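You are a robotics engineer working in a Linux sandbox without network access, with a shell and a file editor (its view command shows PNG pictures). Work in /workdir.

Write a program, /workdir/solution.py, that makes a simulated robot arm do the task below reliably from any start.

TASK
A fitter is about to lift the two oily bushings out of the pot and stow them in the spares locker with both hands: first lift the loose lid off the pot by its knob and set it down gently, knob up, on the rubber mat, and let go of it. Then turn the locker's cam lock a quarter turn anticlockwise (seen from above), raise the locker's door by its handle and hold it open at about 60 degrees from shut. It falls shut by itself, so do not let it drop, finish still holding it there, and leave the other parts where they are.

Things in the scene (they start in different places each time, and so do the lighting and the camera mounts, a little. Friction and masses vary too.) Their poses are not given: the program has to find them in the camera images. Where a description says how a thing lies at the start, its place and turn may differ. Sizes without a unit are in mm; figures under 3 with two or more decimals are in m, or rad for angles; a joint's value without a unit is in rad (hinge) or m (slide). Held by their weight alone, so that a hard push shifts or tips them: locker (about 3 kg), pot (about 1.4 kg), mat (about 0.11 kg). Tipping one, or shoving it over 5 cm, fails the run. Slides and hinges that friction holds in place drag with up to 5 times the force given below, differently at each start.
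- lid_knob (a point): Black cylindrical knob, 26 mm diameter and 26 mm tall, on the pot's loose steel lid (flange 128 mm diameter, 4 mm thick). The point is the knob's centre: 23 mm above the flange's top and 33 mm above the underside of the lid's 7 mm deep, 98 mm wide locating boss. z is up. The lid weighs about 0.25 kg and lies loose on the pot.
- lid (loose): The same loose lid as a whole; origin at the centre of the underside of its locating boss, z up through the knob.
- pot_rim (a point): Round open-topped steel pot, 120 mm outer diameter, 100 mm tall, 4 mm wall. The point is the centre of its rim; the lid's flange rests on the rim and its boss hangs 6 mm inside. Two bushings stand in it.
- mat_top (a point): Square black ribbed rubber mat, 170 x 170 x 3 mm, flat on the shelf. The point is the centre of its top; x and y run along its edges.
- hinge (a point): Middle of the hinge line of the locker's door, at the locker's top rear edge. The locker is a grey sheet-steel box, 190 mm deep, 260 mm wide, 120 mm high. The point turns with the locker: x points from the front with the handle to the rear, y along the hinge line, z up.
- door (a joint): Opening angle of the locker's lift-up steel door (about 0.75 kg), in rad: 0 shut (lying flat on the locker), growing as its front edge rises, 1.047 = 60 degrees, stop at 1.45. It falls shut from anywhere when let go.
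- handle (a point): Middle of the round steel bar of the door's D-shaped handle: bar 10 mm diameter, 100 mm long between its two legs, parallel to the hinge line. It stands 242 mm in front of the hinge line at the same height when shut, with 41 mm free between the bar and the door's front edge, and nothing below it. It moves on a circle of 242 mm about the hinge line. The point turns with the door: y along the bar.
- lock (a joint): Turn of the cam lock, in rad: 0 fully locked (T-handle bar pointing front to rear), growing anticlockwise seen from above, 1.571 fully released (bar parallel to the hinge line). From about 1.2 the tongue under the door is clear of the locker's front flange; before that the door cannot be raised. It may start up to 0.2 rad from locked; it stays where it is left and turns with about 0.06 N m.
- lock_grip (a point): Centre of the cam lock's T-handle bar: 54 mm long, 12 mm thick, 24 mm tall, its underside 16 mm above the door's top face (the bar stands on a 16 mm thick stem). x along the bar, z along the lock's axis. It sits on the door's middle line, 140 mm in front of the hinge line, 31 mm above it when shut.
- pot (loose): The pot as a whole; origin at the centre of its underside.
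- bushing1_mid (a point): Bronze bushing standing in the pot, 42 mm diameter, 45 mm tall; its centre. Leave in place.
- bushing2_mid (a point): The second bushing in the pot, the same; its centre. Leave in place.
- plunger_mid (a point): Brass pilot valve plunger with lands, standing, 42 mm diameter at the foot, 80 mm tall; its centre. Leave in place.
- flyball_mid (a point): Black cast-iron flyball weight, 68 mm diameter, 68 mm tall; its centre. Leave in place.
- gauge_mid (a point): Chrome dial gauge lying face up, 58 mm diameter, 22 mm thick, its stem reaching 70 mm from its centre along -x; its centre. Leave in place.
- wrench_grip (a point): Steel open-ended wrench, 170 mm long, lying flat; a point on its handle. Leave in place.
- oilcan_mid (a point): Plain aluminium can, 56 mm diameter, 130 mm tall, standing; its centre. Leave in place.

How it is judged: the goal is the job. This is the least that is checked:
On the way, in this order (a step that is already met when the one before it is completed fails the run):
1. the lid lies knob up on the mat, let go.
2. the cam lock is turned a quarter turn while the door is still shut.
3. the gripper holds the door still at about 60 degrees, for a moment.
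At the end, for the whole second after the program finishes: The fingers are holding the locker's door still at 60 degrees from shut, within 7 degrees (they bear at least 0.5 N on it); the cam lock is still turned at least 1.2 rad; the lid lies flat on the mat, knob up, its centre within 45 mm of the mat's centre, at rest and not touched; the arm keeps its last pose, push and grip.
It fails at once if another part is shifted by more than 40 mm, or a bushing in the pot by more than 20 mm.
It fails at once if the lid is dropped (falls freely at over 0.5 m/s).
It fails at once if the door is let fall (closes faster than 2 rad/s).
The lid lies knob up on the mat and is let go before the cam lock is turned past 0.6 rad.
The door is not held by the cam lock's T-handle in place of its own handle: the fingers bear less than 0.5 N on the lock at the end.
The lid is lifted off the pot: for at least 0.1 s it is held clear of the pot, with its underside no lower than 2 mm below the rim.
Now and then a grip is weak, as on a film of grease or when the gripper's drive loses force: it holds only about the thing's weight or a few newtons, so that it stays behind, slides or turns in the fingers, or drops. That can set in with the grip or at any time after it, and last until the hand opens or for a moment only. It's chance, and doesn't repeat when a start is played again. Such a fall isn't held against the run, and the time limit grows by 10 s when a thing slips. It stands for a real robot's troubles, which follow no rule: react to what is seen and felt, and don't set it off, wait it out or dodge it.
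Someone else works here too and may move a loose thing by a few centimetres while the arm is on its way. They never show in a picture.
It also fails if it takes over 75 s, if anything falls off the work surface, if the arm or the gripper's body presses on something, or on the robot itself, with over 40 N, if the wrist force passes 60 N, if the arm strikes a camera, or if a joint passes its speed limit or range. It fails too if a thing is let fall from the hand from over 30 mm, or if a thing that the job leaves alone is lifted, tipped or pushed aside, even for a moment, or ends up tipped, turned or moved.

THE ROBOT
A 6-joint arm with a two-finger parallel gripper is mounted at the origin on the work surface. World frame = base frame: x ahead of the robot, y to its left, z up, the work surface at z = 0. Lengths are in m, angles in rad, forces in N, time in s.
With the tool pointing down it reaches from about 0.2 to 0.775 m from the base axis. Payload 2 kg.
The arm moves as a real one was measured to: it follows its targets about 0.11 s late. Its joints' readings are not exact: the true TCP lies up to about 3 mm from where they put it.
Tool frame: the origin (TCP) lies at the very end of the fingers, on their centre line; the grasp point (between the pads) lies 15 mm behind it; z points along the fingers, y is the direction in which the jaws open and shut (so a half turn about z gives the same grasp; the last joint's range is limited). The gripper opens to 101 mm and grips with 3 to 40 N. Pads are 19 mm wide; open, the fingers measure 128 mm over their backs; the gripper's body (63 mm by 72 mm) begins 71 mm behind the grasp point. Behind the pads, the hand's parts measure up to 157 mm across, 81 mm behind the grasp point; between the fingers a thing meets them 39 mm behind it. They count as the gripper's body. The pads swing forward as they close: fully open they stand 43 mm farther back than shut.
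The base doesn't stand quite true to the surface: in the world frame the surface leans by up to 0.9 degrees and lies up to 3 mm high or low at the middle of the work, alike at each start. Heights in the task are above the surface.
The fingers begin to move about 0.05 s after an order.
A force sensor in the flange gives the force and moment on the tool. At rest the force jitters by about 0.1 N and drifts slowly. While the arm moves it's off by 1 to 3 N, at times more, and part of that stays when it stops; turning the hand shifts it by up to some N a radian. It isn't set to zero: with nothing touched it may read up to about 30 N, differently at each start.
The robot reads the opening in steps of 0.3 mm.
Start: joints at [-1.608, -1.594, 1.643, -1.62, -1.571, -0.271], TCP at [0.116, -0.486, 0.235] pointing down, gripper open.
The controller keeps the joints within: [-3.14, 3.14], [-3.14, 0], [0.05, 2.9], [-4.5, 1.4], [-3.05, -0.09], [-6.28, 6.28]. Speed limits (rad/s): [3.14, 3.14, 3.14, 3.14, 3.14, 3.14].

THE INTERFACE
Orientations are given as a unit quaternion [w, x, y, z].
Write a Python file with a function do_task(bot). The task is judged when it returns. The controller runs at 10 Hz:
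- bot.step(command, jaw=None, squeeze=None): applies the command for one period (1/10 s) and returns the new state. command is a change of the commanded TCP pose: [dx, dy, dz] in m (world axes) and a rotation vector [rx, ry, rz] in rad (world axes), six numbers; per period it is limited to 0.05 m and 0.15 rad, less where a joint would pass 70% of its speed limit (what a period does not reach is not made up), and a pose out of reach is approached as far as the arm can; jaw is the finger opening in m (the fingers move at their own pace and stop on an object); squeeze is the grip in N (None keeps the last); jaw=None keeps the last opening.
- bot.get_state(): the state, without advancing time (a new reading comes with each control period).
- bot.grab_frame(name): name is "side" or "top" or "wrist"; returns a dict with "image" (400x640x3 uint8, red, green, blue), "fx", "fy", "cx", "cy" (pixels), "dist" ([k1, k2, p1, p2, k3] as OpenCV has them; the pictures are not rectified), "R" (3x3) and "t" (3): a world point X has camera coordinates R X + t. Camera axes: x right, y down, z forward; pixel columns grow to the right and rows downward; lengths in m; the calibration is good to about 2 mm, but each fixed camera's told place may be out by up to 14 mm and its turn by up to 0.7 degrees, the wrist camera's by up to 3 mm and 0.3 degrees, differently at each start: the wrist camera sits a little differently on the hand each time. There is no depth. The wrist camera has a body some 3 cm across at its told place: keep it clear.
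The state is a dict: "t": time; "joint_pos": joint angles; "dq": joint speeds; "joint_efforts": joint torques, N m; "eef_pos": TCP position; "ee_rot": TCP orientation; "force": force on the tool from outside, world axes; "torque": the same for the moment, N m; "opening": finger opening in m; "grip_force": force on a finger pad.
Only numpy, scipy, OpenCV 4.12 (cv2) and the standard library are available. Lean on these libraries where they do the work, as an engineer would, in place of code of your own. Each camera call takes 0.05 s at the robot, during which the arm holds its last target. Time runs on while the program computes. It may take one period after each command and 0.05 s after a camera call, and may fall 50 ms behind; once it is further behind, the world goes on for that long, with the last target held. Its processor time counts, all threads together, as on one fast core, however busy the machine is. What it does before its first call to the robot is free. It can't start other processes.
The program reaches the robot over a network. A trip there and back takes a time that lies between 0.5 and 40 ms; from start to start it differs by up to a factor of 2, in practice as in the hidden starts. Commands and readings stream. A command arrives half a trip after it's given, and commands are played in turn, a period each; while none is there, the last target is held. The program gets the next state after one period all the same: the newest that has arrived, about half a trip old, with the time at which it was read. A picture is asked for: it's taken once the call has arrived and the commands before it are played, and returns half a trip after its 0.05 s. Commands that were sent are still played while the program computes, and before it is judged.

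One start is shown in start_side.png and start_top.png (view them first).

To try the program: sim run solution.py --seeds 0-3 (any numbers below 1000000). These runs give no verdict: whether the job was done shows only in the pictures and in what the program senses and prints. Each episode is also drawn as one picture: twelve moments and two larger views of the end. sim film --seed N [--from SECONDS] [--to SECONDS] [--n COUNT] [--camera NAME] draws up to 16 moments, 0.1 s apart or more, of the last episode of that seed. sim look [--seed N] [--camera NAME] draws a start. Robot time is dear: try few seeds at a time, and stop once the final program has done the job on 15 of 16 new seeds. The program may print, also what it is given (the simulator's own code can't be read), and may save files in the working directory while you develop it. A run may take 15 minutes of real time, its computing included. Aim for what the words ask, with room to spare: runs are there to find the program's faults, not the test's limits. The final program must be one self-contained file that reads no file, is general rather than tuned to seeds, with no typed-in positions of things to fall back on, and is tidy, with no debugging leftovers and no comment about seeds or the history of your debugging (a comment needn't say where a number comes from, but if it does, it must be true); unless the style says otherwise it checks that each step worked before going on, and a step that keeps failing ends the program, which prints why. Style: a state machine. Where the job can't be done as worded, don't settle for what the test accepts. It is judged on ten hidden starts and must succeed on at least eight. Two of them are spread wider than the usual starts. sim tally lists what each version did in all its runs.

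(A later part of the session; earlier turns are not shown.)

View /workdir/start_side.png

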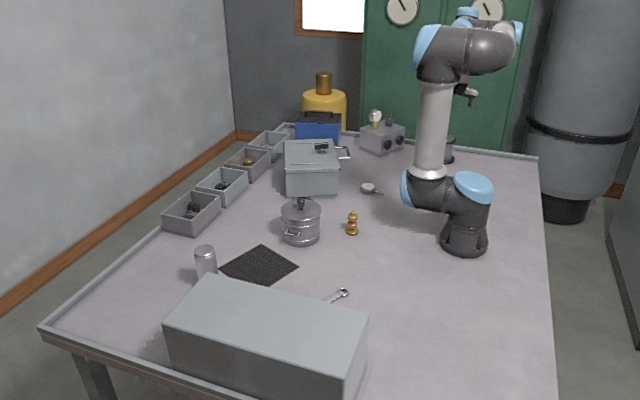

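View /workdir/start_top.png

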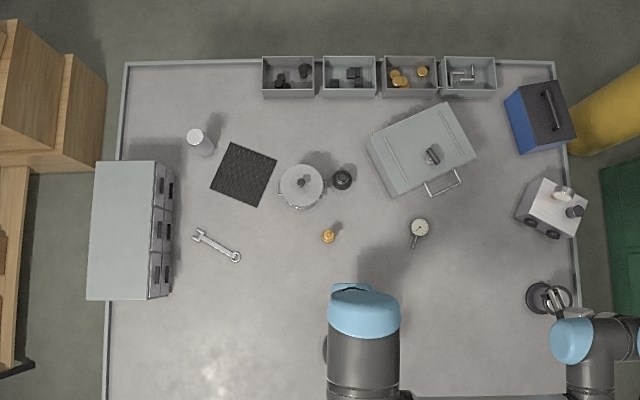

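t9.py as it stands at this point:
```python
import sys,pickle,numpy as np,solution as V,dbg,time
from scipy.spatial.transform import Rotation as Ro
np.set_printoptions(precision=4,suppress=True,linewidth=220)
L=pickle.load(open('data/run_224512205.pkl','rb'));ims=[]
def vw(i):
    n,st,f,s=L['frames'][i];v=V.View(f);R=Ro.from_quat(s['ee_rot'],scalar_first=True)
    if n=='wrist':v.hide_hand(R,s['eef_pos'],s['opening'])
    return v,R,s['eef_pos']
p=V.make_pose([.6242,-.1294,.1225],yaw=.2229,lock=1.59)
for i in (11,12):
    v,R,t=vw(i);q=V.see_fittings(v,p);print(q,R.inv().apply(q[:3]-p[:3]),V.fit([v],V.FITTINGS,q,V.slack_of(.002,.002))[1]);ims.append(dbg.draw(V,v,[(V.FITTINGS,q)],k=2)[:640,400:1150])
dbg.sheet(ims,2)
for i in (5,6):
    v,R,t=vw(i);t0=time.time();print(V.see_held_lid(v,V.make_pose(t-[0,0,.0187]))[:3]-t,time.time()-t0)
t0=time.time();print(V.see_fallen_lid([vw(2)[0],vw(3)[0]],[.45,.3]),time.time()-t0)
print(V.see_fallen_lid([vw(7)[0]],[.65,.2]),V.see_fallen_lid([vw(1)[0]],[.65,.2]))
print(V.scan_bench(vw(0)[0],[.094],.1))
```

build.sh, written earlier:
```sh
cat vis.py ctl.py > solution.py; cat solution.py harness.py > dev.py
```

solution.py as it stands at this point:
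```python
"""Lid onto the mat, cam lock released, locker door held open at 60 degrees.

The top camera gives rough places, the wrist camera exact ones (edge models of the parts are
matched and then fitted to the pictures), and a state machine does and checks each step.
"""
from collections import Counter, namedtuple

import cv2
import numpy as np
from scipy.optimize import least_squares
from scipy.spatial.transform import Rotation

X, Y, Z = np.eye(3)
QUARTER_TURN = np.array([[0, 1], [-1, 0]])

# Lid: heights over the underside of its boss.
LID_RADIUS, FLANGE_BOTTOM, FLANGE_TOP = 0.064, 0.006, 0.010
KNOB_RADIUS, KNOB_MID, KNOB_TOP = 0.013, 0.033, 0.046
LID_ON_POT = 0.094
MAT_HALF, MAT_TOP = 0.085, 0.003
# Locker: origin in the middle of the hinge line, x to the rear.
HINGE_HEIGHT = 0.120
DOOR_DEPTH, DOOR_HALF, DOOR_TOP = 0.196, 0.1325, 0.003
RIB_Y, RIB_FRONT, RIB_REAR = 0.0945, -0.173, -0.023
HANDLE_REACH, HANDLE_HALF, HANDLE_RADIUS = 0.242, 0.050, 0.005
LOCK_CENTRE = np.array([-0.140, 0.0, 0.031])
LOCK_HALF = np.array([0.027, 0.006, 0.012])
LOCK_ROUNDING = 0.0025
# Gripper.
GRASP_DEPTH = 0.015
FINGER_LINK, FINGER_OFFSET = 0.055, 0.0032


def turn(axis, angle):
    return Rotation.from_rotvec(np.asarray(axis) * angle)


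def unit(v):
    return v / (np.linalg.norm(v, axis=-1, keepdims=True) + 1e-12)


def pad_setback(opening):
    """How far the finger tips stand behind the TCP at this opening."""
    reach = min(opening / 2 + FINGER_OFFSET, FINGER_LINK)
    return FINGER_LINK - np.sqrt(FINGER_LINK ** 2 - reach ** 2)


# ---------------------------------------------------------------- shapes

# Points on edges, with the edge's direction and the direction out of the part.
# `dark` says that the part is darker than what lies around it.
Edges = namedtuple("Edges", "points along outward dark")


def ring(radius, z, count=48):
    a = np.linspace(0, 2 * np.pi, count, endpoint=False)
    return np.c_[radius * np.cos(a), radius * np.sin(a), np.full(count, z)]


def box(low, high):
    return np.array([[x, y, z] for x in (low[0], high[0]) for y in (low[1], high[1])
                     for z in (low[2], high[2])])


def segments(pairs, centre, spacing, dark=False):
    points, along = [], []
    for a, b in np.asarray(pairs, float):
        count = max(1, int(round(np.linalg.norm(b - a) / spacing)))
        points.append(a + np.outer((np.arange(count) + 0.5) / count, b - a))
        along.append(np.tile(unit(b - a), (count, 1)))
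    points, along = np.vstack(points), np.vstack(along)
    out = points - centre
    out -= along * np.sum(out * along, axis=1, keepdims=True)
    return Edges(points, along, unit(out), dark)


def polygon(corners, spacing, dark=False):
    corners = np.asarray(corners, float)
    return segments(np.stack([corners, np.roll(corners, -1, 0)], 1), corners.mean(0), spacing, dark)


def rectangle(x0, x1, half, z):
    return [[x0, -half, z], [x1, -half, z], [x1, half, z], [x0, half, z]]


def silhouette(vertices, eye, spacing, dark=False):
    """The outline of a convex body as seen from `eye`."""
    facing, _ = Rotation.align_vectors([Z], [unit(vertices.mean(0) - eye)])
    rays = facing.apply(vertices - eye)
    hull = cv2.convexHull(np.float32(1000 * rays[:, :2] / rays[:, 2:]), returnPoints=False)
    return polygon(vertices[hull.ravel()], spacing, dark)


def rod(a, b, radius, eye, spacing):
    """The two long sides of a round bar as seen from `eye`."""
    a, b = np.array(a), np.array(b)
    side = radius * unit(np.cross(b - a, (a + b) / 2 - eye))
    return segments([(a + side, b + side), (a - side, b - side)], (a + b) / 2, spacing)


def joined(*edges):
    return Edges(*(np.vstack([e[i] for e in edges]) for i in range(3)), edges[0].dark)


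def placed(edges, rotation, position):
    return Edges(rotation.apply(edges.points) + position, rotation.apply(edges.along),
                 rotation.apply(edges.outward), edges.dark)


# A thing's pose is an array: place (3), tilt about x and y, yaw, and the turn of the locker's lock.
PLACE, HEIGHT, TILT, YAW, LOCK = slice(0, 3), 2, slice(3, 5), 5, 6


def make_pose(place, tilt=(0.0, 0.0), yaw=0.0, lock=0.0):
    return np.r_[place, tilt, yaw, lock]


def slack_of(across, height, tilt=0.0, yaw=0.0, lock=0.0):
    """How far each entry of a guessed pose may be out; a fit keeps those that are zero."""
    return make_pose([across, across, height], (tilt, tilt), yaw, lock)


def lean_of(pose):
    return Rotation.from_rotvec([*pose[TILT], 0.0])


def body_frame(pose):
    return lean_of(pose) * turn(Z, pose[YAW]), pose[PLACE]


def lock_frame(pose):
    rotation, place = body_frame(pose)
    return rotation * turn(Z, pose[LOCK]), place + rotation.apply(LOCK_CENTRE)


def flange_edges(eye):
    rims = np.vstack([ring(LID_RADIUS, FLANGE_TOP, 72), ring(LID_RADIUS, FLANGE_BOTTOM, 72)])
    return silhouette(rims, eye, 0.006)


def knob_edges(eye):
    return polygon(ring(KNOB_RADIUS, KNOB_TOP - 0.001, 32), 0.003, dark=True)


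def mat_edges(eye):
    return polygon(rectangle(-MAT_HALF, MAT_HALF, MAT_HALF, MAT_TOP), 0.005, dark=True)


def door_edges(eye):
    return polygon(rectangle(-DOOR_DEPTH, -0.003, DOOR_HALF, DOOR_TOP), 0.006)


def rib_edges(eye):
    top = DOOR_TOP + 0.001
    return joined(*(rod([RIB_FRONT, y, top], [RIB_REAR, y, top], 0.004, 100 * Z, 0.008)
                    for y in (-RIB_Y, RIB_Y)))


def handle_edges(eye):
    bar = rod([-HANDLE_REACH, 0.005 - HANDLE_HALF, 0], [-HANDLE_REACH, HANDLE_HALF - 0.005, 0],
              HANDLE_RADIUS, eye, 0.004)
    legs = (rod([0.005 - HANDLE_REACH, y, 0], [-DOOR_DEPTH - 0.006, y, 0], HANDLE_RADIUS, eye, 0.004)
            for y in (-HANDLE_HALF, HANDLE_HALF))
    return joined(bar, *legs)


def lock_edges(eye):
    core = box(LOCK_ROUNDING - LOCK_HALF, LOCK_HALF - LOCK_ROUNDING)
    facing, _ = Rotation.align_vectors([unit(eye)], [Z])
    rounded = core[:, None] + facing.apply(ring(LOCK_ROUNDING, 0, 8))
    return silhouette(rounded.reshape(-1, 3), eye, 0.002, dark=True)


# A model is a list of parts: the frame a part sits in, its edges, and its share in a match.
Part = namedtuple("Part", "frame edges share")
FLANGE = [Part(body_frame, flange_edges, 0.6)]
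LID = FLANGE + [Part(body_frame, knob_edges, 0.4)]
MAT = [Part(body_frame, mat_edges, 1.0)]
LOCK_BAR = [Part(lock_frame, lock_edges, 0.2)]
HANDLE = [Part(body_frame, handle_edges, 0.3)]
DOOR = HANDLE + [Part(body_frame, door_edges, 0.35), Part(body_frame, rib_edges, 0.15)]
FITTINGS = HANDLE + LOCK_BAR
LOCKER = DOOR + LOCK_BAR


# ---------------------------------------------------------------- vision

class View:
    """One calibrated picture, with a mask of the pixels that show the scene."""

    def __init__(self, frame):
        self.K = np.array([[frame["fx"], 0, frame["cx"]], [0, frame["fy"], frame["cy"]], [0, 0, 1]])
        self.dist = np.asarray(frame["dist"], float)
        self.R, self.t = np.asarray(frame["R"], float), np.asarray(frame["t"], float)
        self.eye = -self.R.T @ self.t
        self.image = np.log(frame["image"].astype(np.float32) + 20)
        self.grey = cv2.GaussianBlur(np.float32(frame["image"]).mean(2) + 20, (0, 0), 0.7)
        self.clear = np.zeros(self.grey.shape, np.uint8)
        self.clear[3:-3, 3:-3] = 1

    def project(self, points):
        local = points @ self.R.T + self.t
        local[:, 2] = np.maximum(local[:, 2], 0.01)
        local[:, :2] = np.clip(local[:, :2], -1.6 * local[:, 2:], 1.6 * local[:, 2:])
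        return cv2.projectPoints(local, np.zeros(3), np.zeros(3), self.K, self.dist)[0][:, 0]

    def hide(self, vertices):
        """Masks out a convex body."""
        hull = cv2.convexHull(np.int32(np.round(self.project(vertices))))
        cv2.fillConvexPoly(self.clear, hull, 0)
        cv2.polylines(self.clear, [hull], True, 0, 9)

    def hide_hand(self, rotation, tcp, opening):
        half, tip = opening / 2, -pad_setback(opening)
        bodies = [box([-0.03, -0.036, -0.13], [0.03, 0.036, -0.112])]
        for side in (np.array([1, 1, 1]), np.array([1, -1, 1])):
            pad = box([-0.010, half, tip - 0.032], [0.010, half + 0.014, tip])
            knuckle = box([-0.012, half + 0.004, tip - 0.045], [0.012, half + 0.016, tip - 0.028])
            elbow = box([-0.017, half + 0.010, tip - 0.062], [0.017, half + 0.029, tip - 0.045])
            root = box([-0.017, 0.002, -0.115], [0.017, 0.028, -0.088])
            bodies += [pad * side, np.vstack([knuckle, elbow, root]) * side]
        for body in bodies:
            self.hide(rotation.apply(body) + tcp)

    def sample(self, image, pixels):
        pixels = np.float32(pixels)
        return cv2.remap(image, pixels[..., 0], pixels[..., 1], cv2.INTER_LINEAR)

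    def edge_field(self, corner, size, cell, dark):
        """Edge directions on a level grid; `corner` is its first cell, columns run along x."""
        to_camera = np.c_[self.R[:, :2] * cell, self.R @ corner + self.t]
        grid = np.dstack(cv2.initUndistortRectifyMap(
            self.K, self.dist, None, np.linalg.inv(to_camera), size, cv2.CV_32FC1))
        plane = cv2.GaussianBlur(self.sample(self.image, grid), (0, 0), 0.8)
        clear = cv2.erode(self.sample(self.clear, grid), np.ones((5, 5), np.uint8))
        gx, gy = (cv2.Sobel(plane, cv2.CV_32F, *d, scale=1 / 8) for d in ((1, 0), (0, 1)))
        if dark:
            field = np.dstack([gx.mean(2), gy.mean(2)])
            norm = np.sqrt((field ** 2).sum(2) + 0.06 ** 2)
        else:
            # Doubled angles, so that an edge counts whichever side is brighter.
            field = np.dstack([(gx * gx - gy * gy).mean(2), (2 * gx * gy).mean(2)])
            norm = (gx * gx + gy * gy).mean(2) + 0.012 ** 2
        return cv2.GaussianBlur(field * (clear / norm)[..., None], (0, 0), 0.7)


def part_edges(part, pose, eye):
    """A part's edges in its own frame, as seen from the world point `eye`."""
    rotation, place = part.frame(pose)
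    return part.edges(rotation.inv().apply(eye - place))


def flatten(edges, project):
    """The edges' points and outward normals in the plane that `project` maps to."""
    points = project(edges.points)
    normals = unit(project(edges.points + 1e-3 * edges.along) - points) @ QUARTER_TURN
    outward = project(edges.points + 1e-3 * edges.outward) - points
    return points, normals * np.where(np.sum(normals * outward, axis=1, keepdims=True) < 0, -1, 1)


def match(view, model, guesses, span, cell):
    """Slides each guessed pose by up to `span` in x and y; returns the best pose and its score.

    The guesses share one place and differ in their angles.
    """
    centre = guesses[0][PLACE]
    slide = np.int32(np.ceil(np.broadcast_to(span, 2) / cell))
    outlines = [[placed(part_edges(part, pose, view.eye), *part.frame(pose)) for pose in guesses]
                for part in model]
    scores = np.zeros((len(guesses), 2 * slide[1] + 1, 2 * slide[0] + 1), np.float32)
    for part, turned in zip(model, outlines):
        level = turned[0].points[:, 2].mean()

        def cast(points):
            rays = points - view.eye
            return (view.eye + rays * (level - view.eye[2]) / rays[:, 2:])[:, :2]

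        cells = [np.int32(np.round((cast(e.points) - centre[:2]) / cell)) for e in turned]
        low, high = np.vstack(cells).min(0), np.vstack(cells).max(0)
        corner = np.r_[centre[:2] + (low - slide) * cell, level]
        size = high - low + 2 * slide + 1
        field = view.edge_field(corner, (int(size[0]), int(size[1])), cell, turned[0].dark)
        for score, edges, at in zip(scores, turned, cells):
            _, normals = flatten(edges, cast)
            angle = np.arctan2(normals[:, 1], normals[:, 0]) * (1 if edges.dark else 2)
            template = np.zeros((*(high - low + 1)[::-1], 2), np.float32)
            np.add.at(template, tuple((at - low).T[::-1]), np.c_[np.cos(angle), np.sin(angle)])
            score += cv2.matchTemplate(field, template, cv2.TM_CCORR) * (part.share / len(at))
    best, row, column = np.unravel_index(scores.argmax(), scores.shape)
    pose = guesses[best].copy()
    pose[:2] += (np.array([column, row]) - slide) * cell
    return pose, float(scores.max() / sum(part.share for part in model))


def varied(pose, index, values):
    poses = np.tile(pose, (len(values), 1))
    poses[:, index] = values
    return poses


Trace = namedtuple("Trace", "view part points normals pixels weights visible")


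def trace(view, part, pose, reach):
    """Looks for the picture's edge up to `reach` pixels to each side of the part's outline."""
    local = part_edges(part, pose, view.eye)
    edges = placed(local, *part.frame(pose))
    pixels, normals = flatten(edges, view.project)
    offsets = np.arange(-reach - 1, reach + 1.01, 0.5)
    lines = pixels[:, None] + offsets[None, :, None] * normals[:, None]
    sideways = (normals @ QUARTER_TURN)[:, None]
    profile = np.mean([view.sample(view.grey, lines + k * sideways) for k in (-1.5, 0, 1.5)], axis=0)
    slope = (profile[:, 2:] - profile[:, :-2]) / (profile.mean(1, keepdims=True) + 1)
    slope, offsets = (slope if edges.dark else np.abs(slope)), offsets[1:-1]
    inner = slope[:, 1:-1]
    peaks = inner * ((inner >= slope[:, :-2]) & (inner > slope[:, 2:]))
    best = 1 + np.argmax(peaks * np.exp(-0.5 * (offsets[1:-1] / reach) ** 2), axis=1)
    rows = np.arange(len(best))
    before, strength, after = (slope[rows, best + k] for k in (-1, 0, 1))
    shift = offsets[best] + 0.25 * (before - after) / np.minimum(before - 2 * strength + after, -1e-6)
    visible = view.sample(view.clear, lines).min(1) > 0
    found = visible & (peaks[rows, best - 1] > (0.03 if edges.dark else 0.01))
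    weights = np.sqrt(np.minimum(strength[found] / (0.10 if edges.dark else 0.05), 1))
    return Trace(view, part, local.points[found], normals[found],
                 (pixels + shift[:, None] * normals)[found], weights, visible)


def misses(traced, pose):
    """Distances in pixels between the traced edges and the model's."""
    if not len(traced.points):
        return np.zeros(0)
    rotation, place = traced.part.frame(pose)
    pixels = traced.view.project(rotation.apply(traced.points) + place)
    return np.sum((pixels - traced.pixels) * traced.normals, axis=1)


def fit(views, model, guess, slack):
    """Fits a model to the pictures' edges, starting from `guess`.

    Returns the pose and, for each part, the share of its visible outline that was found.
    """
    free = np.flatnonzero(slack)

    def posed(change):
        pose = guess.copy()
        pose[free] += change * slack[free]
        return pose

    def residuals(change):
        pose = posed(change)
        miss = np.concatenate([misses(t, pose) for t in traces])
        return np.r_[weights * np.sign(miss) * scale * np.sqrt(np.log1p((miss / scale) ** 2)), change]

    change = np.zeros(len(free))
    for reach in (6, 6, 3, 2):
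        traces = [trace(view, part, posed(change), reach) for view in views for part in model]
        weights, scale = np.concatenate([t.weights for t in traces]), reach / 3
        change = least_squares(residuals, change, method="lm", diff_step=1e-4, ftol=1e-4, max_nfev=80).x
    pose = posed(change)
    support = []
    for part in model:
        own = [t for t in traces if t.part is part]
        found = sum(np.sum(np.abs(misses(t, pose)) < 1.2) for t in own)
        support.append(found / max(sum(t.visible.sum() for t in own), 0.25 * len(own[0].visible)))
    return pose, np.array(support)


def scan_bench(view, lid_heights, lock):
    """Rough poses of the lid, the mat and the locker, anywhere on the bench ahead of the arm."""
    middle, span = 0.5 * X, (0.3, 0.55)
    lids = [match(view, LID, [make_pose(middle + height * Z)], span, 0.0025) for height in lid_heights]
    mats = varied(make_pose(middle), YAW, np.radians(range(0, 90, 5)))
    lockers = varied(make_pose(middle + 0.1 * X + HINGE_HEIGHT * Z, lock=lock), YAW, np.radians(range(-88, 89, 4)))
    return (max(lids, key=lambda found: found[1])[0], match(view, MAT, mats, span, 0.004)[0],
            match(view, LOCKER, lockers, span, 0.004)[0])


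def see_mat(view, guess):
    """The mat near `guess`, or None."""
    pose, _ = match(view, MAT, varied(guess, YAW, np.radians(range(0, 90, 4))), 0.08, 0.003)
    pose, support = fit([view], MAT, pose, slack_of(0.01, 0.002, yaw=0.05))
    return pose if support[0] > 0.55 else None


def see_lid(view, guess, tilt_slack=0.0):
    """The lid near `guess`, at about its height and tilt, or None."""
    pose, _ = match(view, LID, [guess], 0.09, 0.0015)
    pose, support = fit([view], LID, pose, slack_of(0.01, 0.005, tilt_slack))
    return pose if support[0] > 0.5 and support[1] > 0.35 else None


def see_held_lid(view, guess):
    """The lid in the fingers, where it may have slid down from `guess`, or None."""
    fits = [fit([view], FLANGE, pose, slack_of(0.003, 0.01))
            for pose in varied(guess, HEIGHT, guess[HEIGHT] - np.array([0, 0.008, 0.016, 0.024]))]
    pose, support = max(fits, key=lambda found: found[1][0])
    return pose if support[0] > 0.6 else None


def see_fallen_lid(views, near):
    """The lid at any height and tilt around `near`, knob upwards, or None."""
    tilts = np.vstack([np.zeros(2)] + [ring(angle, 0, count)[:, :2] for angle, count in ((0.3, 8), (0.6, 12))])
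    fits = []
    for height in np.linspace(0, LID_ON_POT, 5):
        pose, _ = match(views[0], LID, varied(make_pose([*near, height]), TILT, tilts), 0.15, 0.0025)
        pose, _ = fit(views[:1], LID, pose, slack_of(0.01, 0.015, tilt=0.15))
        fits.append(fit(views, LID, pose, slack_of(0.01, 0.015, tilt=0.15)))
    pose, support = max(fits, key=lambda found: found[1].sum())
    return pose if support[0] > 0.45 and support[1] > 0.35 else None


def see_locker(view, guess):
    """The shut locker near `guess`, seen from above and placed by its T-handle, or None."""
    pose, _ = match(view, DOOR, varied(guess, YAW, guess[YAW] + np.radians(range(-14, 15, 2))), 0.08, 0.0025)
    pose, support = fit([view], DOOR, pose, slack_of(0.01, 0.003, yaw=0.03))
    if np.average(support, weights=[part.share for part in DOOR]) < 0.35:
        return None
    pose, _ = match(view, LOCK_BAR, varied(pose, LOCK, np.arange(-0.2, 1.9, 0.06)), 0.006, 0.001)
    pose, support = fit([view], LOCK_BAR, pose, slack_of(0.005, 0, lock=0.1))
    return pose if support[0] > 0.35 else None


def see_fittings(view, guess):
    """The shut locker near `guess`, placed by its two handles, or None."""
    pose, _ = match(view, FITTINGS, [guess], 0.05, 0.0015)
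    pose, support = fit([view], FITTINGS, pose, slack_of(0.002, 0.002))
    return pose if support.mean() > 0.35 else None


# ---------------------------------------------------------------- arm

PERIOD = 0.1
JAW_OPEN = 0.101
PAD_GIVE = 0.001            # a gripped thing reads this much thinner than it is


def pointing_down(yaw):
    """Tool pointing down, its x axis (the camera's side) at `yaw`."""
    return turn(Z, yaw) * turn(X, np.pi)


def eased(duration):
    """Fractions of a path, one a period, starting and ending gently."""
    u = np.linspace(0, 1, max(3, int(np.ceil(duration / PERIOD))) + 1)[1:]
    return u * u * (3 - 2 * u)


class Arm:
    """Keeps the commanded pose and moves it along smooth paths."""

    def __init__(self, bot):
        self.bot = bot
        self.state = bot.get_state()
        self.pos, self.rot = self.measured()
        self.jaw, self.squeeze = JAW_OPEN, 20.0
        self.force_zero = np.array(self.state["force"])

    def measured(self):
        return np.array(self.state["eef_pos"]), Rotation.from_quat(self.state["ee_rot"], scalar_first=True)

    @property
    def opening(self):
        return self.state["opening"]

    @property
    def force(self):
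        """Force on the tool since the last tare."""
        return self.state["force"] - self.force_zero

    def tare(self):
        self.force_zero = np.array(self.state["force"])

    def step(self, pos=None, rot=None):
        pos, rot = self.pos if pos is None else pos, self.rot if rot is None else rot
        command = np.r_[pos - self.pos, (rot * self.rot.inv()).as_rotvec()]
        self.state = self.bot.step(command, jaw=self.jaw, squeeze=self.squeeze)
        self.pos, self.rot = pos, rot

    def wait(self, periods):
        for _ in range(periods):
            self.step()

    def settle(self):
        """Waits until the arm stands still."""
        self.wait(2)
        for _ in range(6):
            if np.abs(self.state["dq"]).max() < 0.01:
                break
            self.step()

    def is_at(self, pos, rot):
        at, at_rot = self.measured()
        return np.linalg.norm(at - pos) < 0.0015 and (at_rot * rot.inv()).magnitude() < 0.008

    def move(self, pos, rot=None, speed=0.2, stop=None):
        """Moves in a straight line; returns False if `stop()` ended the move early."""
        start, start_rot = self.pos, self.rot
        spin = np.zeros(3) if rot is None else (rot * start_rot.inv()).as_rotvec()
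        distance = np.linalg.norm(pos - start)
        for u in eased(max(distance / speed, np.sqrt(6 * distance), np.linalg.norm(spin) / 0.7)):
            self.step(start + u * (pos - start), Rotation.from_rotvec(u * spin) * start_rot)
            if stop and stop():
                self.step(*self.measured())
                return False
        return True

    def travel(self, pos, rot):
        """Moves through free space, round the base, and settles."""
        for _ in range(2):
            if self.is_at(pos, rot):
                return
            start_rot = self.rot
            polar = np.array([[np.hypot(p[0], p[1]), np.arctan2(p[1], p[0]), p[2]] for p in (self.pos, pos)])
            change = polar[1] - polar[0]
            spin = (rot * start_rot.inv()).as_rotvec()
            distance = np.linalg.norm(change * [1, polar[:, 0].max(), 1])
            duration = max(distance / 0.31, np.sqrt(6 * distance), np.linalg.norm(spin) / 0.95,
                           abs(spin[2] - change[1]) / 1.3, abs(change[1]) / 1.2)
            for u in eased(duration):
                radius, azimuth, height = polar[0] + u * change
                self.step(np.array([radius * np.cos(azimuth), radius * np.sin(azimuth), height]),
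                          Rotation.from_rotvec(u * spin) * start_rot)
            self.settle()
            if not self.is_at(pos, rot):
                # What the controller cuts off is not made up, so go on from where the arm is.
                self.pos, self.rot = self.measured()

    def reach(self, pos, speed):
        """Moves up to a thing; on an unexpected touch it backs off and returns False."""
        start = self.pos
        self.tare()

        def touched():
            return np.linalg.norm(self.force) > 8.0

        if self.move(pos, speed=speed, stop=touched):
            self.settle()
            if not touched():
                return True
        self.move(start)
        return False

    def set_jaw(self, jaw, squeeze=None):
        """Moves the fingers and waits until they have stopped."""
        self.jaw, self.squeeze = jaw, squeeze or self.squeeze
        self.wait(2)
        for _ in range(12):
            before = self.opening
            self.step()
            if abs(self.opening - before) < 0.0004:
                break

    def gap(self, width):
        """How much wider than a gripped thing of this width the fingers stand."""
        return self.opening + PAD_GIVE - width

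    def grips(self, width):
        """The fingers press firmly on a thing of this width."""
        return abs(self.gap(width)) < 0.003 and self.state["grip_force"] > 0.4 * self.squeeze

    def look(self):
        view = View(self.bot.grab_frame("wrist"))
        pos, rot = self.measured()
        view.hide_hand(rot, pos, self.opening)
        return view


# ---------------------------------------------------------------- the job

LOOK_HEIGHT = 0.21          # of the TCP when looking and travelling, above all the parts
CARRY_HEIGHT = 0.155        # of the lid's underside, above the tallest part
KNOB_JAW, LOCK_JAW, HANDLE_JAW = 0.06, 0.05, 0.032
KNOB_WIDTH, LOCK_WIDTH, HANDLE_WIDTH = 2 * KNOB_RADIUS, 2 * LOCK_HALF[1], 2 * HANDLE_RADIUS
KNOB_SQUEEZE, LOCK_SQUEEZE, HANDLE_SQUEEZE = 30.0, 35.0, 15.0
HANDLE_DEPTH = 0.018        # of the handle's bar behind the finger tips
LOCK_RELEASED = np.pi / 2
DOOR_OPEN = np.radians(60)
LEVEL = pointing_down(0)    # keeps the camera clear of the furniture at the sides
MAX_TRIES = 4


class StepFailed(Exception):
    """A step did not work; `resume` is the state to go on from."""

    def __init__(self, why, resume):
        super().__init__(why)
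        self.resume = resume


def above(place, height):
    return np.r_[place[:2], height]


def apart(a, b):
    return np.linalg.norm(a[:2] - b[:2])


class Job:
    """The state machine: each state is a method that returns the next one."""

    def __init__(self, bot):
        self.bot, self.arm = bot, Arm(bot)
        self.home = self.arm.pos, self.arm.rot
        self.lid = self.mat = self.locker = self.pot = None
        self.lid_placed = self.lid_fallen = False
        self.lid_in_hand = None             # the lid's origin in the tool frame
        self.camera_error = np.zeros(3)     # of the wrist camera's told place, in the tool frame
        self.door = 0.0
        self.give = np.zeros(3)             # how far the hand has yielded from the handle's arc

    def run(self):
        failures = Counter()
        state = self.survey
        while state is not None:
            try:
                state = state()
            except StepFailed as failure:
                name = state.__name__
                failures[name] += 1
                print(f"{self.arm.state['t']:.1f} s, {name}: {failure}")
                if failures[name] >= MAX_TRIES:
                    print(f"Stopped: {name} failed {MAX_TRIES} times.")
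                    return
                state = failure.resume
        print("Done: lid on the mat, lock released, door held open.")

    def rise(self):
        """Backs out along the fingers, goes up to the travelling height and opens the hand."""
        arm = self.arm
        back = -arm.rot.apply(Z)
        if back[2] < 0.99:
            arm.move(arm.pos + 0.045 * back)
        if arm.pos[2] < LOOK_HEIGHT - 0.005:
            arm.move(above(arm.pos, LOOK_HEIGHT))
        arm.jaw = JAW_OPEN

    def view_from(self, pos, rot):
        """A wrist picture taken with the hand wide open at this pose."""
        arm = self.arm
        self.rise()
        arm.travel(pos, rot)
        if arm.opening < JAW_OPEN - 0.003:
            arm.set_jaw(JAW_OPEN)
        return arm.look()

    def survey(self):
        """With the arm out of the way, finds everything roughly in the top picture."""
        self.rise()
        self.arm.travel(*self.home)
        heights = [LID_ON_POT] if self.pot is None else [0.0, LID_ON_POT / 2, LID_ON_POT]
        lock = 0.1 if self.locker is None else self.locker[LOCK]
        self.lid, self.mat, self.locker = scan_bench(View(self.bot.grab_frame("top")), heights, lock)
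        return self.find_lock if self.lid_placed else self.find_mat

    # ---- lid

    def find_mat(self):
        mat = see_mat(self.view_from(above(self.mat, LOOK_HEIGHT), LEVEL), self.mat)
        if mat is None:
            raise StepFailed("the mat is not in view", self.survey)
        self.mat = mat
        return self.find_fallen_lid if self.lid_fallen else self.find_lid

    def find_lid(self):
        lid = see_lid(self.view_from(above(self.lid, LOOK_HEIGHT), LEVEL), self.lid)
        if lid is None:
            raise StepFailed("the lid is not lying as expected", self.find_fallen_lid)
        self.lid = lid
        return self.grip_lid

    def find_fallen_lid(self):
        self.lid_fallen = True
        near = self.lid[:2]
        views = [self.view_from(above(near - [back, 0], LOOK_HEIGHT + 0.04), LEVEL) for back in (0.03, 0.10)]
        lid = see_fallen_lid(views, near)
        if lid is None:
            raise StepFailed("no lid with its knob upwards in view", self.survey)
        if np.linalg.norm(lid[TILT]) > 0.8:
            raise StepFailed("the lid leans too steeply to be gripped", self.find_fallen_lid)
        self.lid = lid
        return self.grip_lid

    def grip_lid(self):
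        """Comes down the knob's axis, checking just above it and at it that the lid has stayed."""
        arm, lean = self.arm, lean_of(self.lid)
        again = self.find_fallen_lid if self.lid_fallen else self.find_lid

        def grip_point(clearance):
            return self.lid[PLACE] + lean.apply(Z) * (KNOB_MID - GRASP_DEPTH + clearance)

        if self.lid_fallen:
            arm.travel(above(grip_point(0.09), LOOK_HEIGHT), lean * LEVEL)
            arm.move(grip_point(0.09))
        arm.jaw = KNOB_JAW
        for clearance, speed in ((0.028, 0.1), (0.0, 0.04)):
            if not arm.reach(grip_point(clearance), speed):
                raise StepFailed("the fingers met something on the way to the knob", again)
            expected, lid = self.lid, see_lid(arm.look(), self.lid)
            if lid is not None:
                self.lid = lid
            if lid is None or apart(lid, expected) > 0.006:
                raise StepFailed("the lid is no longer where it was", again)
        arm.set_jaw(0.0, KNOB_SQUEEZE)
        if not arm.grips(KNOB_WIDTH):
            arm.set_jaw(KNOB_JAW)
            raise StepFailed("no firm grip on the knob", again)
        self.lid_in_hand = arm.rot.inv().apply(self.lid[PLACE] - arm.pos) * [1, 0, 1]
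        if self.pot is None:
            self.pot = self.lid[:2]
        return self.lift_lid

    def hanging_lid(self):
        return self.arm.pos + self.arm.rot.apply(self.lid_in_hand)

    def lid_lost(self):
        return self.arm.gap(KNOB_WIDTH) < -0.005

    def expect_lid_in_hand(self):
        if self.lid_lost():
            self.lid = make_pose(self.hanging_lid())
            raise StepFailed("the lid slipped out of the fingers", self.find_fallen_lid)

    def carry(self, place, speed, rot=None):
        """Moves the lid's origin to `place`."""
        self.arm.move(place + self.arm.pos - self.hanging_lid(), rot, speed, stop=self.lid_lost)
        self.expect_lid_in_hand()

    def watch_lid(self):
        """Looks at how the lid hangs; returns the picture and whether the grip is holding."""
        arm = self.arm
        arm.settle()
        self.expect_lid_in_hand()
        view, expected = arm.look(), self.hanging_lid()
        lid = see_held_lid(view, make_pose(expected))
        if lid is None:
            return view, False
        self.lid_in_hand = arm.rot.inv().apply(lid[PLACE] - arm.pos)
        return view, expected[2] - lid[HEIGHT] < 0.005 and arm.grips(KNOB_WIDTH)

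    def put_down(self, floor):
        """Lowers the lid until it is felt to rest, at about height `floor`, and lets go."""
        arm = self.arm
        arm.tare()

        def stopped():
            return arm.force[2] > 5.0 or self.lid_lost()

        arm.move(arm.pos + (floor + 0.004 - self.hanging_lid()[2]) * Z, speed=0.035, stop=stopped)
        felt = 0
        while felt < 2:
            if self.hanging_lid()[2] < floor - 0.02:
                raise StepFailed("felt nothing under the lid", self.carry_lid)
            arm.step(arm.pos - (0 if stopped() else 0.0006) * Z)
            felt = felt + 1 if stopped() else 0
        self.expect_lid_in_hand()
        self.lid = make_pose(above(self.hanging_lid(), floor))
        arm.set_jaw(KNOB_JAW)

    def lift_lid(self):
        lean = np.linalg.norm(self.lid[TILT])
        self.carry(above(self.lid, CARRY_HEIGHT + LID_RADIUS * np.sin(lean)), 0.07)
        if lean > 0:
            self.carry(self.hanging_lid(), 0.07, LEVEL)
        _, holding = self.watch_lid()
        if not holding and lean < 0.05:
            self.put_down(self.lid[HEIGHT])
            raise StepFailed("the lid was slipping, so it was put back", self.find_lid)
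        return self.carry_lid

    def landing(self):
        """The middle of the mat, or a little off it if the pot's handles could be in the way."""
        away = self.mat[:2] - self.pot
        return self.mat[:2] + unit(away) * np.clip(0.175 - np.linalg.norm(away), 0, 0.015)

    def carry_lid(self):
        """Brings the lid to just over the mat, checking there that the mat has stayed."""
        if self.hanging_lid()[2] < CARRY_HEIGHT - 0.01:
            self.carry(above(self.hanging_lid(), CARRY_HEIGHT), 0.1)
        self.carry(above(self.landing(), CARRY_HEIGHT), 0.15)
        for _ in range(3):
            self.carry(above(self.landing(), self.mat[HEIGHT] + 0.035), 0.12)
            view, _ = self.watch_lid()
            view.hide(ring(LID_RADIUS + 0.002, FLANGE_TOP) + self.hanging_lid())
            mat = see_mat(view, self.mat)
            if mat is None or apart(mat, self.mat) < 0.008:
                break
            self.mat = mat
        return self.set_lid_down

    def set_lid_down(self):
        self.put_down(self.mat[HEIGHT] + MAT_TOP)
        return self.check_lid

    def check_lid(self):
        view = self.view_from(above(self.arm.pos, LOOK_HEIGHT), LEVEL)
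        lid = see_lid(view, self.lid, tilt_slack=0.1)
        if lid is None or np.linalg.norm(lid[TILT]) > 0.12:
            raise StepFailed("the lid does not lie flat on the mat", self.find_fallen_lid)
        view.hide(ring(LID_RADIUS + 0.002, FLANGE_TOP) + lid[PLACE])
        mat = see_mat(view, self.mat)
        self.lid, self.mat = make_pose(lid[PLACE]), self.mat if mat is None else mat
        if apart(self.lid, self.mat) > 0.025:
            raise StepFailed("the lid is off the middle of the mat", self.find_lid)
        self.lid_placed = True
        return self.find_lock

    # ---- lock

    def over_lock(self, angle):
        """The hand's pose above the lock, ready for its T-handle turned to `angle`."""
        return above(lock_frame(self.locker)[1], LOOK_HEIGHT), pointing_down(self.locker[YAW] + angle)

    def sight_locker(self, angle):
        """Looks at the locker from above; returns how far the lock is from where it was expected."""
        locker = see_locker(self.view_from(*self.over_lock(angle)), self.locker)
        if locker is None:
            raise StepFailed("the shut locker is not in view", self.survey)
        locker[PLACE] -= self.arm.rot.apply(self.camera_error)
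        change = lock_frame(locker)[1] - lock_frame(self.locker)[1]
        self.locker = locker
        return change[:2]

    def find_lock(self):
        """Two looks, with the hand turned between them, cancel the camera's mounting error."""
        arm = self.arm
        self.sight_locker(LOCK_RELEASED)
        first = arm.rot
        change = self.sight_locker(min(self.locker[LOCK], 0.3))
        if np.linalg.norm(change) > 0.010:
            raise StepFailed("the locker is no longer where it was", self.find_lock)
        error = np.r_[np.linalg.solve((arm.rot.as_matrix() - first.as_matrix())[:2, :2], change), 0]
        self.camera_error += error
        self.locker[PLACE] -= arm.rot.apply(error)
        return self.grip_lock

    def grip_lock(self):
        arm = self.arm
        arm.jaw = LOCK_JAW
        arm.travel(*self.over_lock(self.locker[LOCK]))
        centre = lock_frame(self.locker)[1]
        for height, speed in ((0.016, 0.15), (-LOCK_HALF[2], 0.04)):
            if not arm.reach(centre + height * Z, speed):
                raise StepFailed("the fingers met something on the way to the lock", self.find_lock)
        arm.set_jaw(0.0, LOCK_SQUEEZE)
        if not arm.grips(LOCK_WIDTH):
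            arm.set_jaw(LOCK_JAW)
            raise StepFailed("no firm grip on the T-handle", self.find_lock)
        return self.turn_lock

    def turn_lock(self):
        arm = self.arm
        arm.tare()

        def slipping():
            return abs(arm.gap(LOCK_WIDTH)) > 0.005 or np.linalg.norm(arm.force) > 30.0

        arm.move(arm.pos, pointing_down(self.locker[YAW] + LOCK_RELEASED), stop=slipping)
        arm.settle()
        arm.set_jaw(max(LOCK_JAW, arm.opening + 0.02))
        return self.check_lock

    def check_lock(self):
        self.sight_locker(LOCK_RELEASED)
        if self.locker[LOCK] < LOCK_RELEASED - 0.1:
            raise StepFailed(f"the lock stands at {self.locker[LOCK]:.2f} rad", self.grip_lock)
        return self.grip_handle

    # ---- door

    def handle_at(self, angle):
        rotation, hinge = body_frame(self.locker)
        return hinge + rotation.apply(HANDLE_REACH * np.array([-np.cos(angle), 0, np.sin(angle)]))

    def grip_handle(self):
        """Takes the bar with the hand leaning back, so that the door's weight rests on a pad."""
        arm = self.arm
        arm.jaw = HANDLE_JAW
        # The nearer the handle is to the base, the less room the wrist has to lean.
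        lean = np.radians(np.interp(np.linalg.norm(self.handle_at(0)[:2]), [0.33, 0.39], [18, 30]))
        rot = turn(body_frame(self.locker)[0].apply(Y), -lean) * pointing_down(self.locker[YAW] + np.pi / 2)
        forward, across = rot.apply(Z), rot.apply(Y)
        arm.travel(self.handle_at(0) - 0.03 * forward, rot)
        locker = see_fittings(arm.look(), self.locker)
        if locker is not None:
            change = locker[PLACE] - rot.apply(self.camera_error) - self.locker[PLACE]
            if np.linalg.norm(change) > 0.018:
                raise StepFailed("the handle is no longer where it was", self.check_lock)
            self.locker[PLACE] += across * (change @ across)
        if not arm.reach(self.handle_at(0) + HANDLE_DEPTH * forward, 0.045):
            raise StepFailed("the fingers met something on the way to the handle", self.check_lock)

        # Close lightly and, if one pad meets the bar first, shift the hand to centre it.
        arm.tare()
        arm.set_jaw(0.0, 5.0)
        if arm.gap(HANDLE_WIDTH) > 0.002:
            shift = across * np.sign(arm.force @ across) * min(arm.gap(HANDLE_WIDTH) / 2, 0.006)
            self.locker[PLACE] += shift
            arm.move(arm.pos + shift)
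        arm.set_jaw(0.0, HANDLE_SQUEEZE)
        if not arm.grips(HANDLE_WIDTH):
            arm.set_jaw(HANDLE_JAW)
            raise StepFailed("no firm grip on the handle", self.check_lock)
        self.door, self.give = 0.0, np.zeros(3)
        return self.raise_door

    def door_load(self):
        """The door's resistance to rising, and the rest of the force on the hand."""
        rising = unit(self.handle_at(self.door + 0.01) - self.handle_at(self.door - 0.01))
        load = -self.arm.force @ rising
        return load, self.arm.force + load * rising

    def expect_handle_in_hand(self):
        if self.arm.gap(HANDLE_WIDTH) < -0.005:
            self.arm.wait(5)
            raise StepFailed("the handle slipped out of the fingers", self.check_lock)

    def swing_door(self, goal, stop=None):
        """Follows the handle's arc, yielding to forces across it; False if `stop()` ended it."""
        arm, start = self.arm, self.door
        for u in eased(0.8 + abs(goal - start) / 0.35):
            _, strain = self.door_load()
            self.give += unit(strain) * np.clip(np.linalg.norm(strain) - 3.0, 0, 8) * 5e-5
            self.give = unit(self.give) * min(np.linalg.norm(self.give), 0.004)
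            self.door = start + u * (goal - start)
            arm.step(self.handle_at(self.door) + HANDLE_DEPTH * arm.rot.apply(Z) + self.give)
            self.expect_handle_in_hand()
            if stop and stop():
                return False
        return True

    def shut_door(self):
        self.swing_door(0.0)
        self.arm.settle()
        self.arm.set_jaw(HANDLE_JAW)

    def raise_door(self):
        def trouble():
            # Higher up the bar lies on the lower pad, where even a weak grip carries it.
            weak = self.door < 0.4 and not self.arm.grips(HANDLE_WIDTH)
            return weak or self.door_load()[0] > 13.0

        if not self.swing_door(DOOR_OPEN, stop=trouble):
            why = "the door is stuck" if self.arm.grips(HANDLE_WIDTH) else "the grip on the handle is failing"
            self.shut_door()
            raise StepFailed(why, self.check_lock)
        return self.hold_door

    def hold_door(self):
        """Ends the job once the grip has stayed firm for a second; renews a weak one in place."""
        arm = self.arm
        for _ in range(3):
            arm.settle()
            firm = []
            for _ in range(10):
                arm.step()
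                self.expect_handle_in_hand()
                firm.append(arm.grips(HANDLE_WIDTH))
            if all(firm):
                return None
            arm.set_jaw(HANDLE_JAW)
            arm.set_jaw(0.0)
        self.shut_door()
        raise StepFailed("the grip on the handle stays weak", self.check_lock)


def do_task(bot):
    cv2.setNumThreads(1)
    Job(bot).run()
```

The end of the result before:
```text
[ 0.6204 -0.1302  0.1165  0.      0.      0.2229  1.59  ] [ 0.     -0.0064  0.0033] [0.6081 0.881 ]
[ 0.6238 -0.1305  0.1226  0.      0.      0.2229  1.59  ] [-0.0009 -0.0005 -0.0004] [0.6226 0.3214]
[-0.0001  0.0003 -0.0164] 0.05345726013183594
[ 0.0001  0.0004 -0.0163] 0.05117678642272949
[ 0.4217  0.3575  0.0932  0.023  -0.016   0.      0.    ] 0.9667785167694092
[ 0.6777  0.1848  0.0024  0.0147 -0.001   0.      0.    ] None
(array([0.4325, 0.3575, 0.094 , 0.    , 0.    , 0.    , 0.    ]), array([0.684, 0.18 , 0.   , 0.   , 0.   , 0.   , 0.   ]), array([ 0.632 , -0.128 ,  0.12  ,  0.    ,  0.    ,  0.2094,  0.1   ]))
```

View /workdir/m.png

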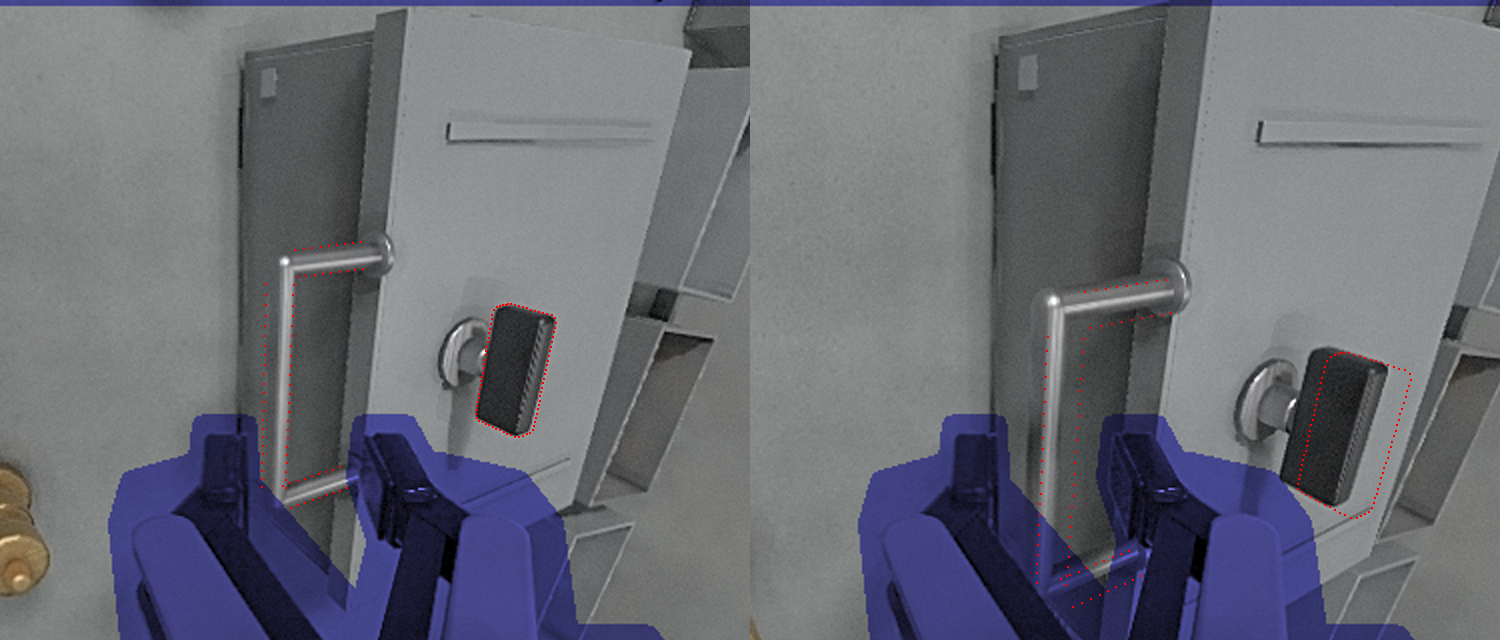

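```bash
cd /workdir; python3 - <<'E'
s=open('ctl.py').read()
s=s.replace('''    pose, _ = match(view, FITTINGS, [guess], 0.05, 0.0015)
    pose, support = fit([view], FITTINGS, pose, slack_of(0.002, 0.002))
    return pose if support.mean() > 0.35 else None''','''    # The dark T-handle leads: the highlight on the chrome bar looks like an edge.
    pose, _ = match(view, LOCK_BAR, [guess], 0.05, 0.0015)
    pose, _ = fit([view], LOCK_BAR, pose, slack_of(0.002, 0.002))
    pose, support = fit([view], FITTINGS, pose, slack_of(0.002, 0.002))
    return pose if support[1] > 0.5 else None''')
open('ctl.py','w').write(s)
E
sh build.sh; python3 t9.py | head -2
cat > summ.py <<'E'
import sys,pickle,numpy as np,solution as V,kin
from scipy.spatial.transform import Rotation as Ro
np.set_printoptions(precision=4,suppress=True,linewidth=220)
for fn in sys.argv[1:]:
    L=pickle.load(open(fn,'rb'));S=L['steps'];print('==',fn,'T %.1f'%S[-1][4]['t'],'selfclear',min(kin.clear(s[4]['joint_pos'])[1] for s in S[::4]))
    sup={}
    for k,m,p,su in L['fits']:
        st=L['frames'][k][1];sup.setdefault((k,st,m),[]).append((su,p))
    print('  ',' '.join(f"{m[:4]}{np.round(max((x[0] for x in v),key=lambda a:a.sum()),2)}" for (k,st,m),v in sup.items()))
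    print('   z:',' '.join(f"{m[:4]} {max(v,key=lambda a:a[0].sum())[1][2]*1000:.1f}" for (k,st,m),v in sup.items() if m not in('LOCK_BAR','FLANGE')))
    print('   held:',[((max(v,key=lambda a:a[0].sum())[1][:3]-L['frames'][k][3]['eef_pos'])*1000).round(1).tolist() for (k,st,m),v in sup.items() if m=='FLANGE'],
      'lock:',[((V.lock_frame(v[0][1])[1][:2]*1000).round(1).tolist(),round(float(v[0][1][5]),3),round(float(v[0][1][6]),2)) for (k,st,m),v in sup.items() if m=='LOCK_BAR' and st!='grip_handle'])
    last=None
    for k,m,p,su in L['fits']:
        if m=='FITTINGS': print('   tilt-view change (tool)',(Ro.from_quat(L['frames'][k][3]['ee_rot'],scalar_first=True).inv().apply(p[:3]-last[:3])*1000).round(1))
        elif m=='LOCK_BAR' and L['frames'][k][1]!='grip_handle': last=p
    segs=[]
    for s in S:
        if not segs or segs[-1][0]!=s[0]: segs.append((s[0],[]))
        segs[-1][1].append(s[4])
    out=[]
    for i,(n,ss) in enumerate(segs):
        if n in('grip_lid','set_lid_down','grip_lock','turn_lock','grip_handle','raise_door','hold_door'):
            F=np.array([s['force'] for s in ss]);free=[j for j,s in enumerate(ss) if s['grip_force']==0]
            if n in('raise_door','hold_door'): F0=Fh
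            elif n in ('grip_handle','grip_lock','grip_lid'): F0=Fh=F[free[-1]];F=F[free[-1]:]
            else: F0=F[-1]
            out.append(f"{n} {np.linalg.norm(F-F0,axis=1).max():.0f}N" if n!='turn_lock' else f"turn_end {np.linalg.norm(F[free[0]-1]-F0):.0f}N")
    print('  ',*out,'| end op %.1f g %.1f'%(S[-1][4]['opening']*1e3,S[-1][4]['grip_force']))
E
sim run dev.py --seeds 1-4 | tee out.txt; python3 summ.py $(grep -o 'data/run_[0-9]*.pklx*' out.txt)
```

```text
seed 1: ran (40.22 s, 1.63 s of it while the program computed)
  peaks (forces smoothed over 0.04 s; joint_speed as a share of its limit): {'wrist_N': 17.17, 'joint_speed': 0.55}
  printed:
    Done: lid on the mat, lock released, door held open.
    data/run_224814541.pkl
seed 2: ran (48.95 s, 2.83 s of it while the program computed)
  peaks (forces smoothed over 0.04 s; joint_speed as a share of its limit): {'wrist_N': 9.97, 'joint_speed': 0.59}; upsets: ['mat was moved 19 mm at 20.2 s']
  printed:
    9.6 s, lift_lid: the lid slipped out of the fingers
    Done: lid on the mat, lock released, door held open.
    data/run_224838355.pkl
seed 3: ran (38.34 s, 1.67 s of it while the program computed)
  peaks (forces smoothed over 0.04 s; joint_speed as a share of its limit): {'wrist_N': 17.92, 'joint_speed': 0.58}; upsets: ['mat was moved 25 mm at 3.8 s']
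  printed:
    Done: lid on the mat, lock released, door held open.
    data/run_224813966.pkl
seed 4: ran (37.25 s, 1.62 s of it while the program computed)
  peaks (forces smoothed over 0.04 s; joint_speed as a share of its limit): {'wrist_N': 19.03, 'joint_speed': 0.59}
  printed:
    Done: lid on the mat, lock released, door held open.
    data/run_224813075.pkl
seed 1 drawn, picture: /workdir/pics/film_7_1.png
seed 2 drawn, picture: /workdir/pics/film_7_2.png
seed 3 drawn, picture: /workdir/pics/film_7_3.png
seed 4 drawn, picture: /workdir/pics/film_7_4.png
4 run
== data/run_224814541.pkl T 38.7 selfclear 0.159
   MAT[0.9] LID[1. 1.] LID[0.92 0.84] LID[0.81 0.78] FLAN[0.91] FLAN[0.96] MAT[0.97] LID[1. 1.] MAT[0.87] DOOR[0.98 0.84 0.62] LOCK[0.63] DOOR[0.62 0.86 0.42] LOCK[0.8] DOOR[0.89 0.85 0.63] LOCK[0.65] LOCK[0.55] FITT[0.71 0.52]
   z: MAT 2.3 LID 92.4 LID 92.6 LID 93.2 MAT 2.2 LID 2.1 MAT 2.4 DOOR 124.0 DOOR 121.4 DOOR 123.6 FITT 120.0
   held: [[-0.2, 2.9, -16.5], [0.3, 2.8, -15.4]] lock: [([582.8, -95.2], 0.683, 0.15), ([585.6, -92.2], 0.685, 0.18), ([582.6, -95.4], 0.683, 1.59)]
   tilt-view change (tool) [  1.2 -10.9  -2.1]
   grip_lid 5N set_lid_down 7N grip_lock 6N turn_end 6N grip_handle 15N raise_door 12N hold_door 6N | end op 8.7 g 15.1
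== data/run_224838355.pkl T 47.4 selfclear 0.181
   MAT[1.] LID[0.97 0.88] LID[0.92 0.81] LID[0.79 0.78] LID[1.   0.75] LID[0.87 0.81] LID[0.77 0.84] FLAN[0.98] FLAN[1.] MAT[1.] FLAN[1.] MAT[1.] LID[1.   0.84] MAT[1.] DOOR[0.83 0.93 0.51] LOCK[0.62] DOOR[0.54 0.93 0.3 ] LOCK[0.62] DOOR[0.88 0.89 0.61] LOCK[0.56] LOCK[0.6] FITT[0.63 0.86]
   z: MAT -0.6 LID 93.1 LID 94.2 LID 94.4 LID 92.9 LID 93.6 LID 93.1 MAT -0.0 MAT 0.2 LID 0.5 MAT -0.3 DOOR 119.8 DOOR 117.1 DOOR 119.4 FITT 113.3
   held: [[-0.3, 0.6, -16.4], [-0.2, 0.5, -16.3], [-0.2, 0.5, -16.1]] lock: [([484.0, -338.3], -0.112, 0.13), ([484.6, -339.6], -0.115, 0.17), ([483.7, -338.4], -0.111, 1.58)]
   tilt-view change (tool) [-1.4 -4.8  4.3]
   grip_lid 3N grip_lid 3N set_lid_down 10N grip_lock 9N turn_end 5N grip_handle 7N raise_door 7N hold_door 5N | end op 8.7 g 14.2
== data/run_224813966.pkl T 36.9 selfclear 0.119
   MAT[1.] LID[0.99 0.72] LID[0.78 0.75] LID[0.79 0.78] FLAN[0.89] FLAN[1.] MAT[1.] LID[1.   0.84] MAT[1.] DOOR[0.94 0.79 0.57] LOCK[0.74] DOOR[0.63 0.87 0.38] LOCK[0.57] DOOR[0.9  0.83 0.68] LOCK[0.52] LOCK[0.53] FITT[0.73 0.82]
   z: MAT 2.7 LID 93.3 LID 93.4 LID 93.3 MAT 4.0 LID 3.8 MAT 2.7 DOOR 124.1 DOOR 119.7 DOOR 123.9 FITT 117.0
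   held: [[-0.0, 1.2, -17.3], [0.5, 1.0, -15.9]] lock: [([502.3, -202.3], -0.181, 0.1), ([503.5, -204.8], -0.18, 0.12), ([500.8, -202.8], -0.191, 1.61)]
   tilt-view change (tool) [-1.2 -7.4  3.6]
   grip_lid 4N set_lid_down 14N grip_lock 8N turn_end 7N grip_handle 18N raise_door 12N hold_door 5N | end op 8.7 g 15.1
== data/run_224813075.pkl T 35.8 selfclear 0.13
   MAT[0.98] LID[0.97 0.91] LID[0.94 0.94] LID[0.93 0.75] FLAN[0.98] FLAN[0.96] MAT[1.] LID[1.   0.75] MAT[0.91] DOOR[0.9  0.66 0.34] LOCK[0.6] DOOR[0.77 0.81 0.57] LOCK[0.8] DOOR[0.8  0.79 0.53] LOCK[0.69] LOCK[0.86] FITT[0.77 0.86]
   z: MAT -2.7 LID 90.0 LID 89.9 LID 90.1 MAT -2.1 LID -2.9 MAT -3.0 DOOR 117.7 DOOR 116.3 DOOR 117.8 FITT 113.1
   held: [[-0.1, 0.6, -16.6], [0.0, 1.3, -16.8]] lock: [([539.2, -188.5], -0.316, 0.07), ([541.3, -190.7], -0.312, 0.1), ([538.7, -190.0], -0.323, 1.6)]
   tilt-view change (tool) [-1.5 -1.7  4.5]
   grip_lid 3N set_lid_down 19N grip_lock 5N turn_end 6N grip_handle 4N raise_door 9N hold_door 5N | end op 9.0 g 13.1
Traceback (most recent call last):
  File "/workdir/t9.py", line 11, in <module>
    v,R,t=vw(i);q=V.see_fittings(v,p);print(q,R.inv().apply(q[:3]-p[:3]),V.fit([v],V.FITTINGS,q,V.slack_of(.002,.002))[1]);ims.append(dbg.draw(V,v,[(V.FITTINGS,q)],k=2)[:640,400:1150])
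                                                            ~^^^^
TypeError: 'NoneType' object is not subscriptable
```

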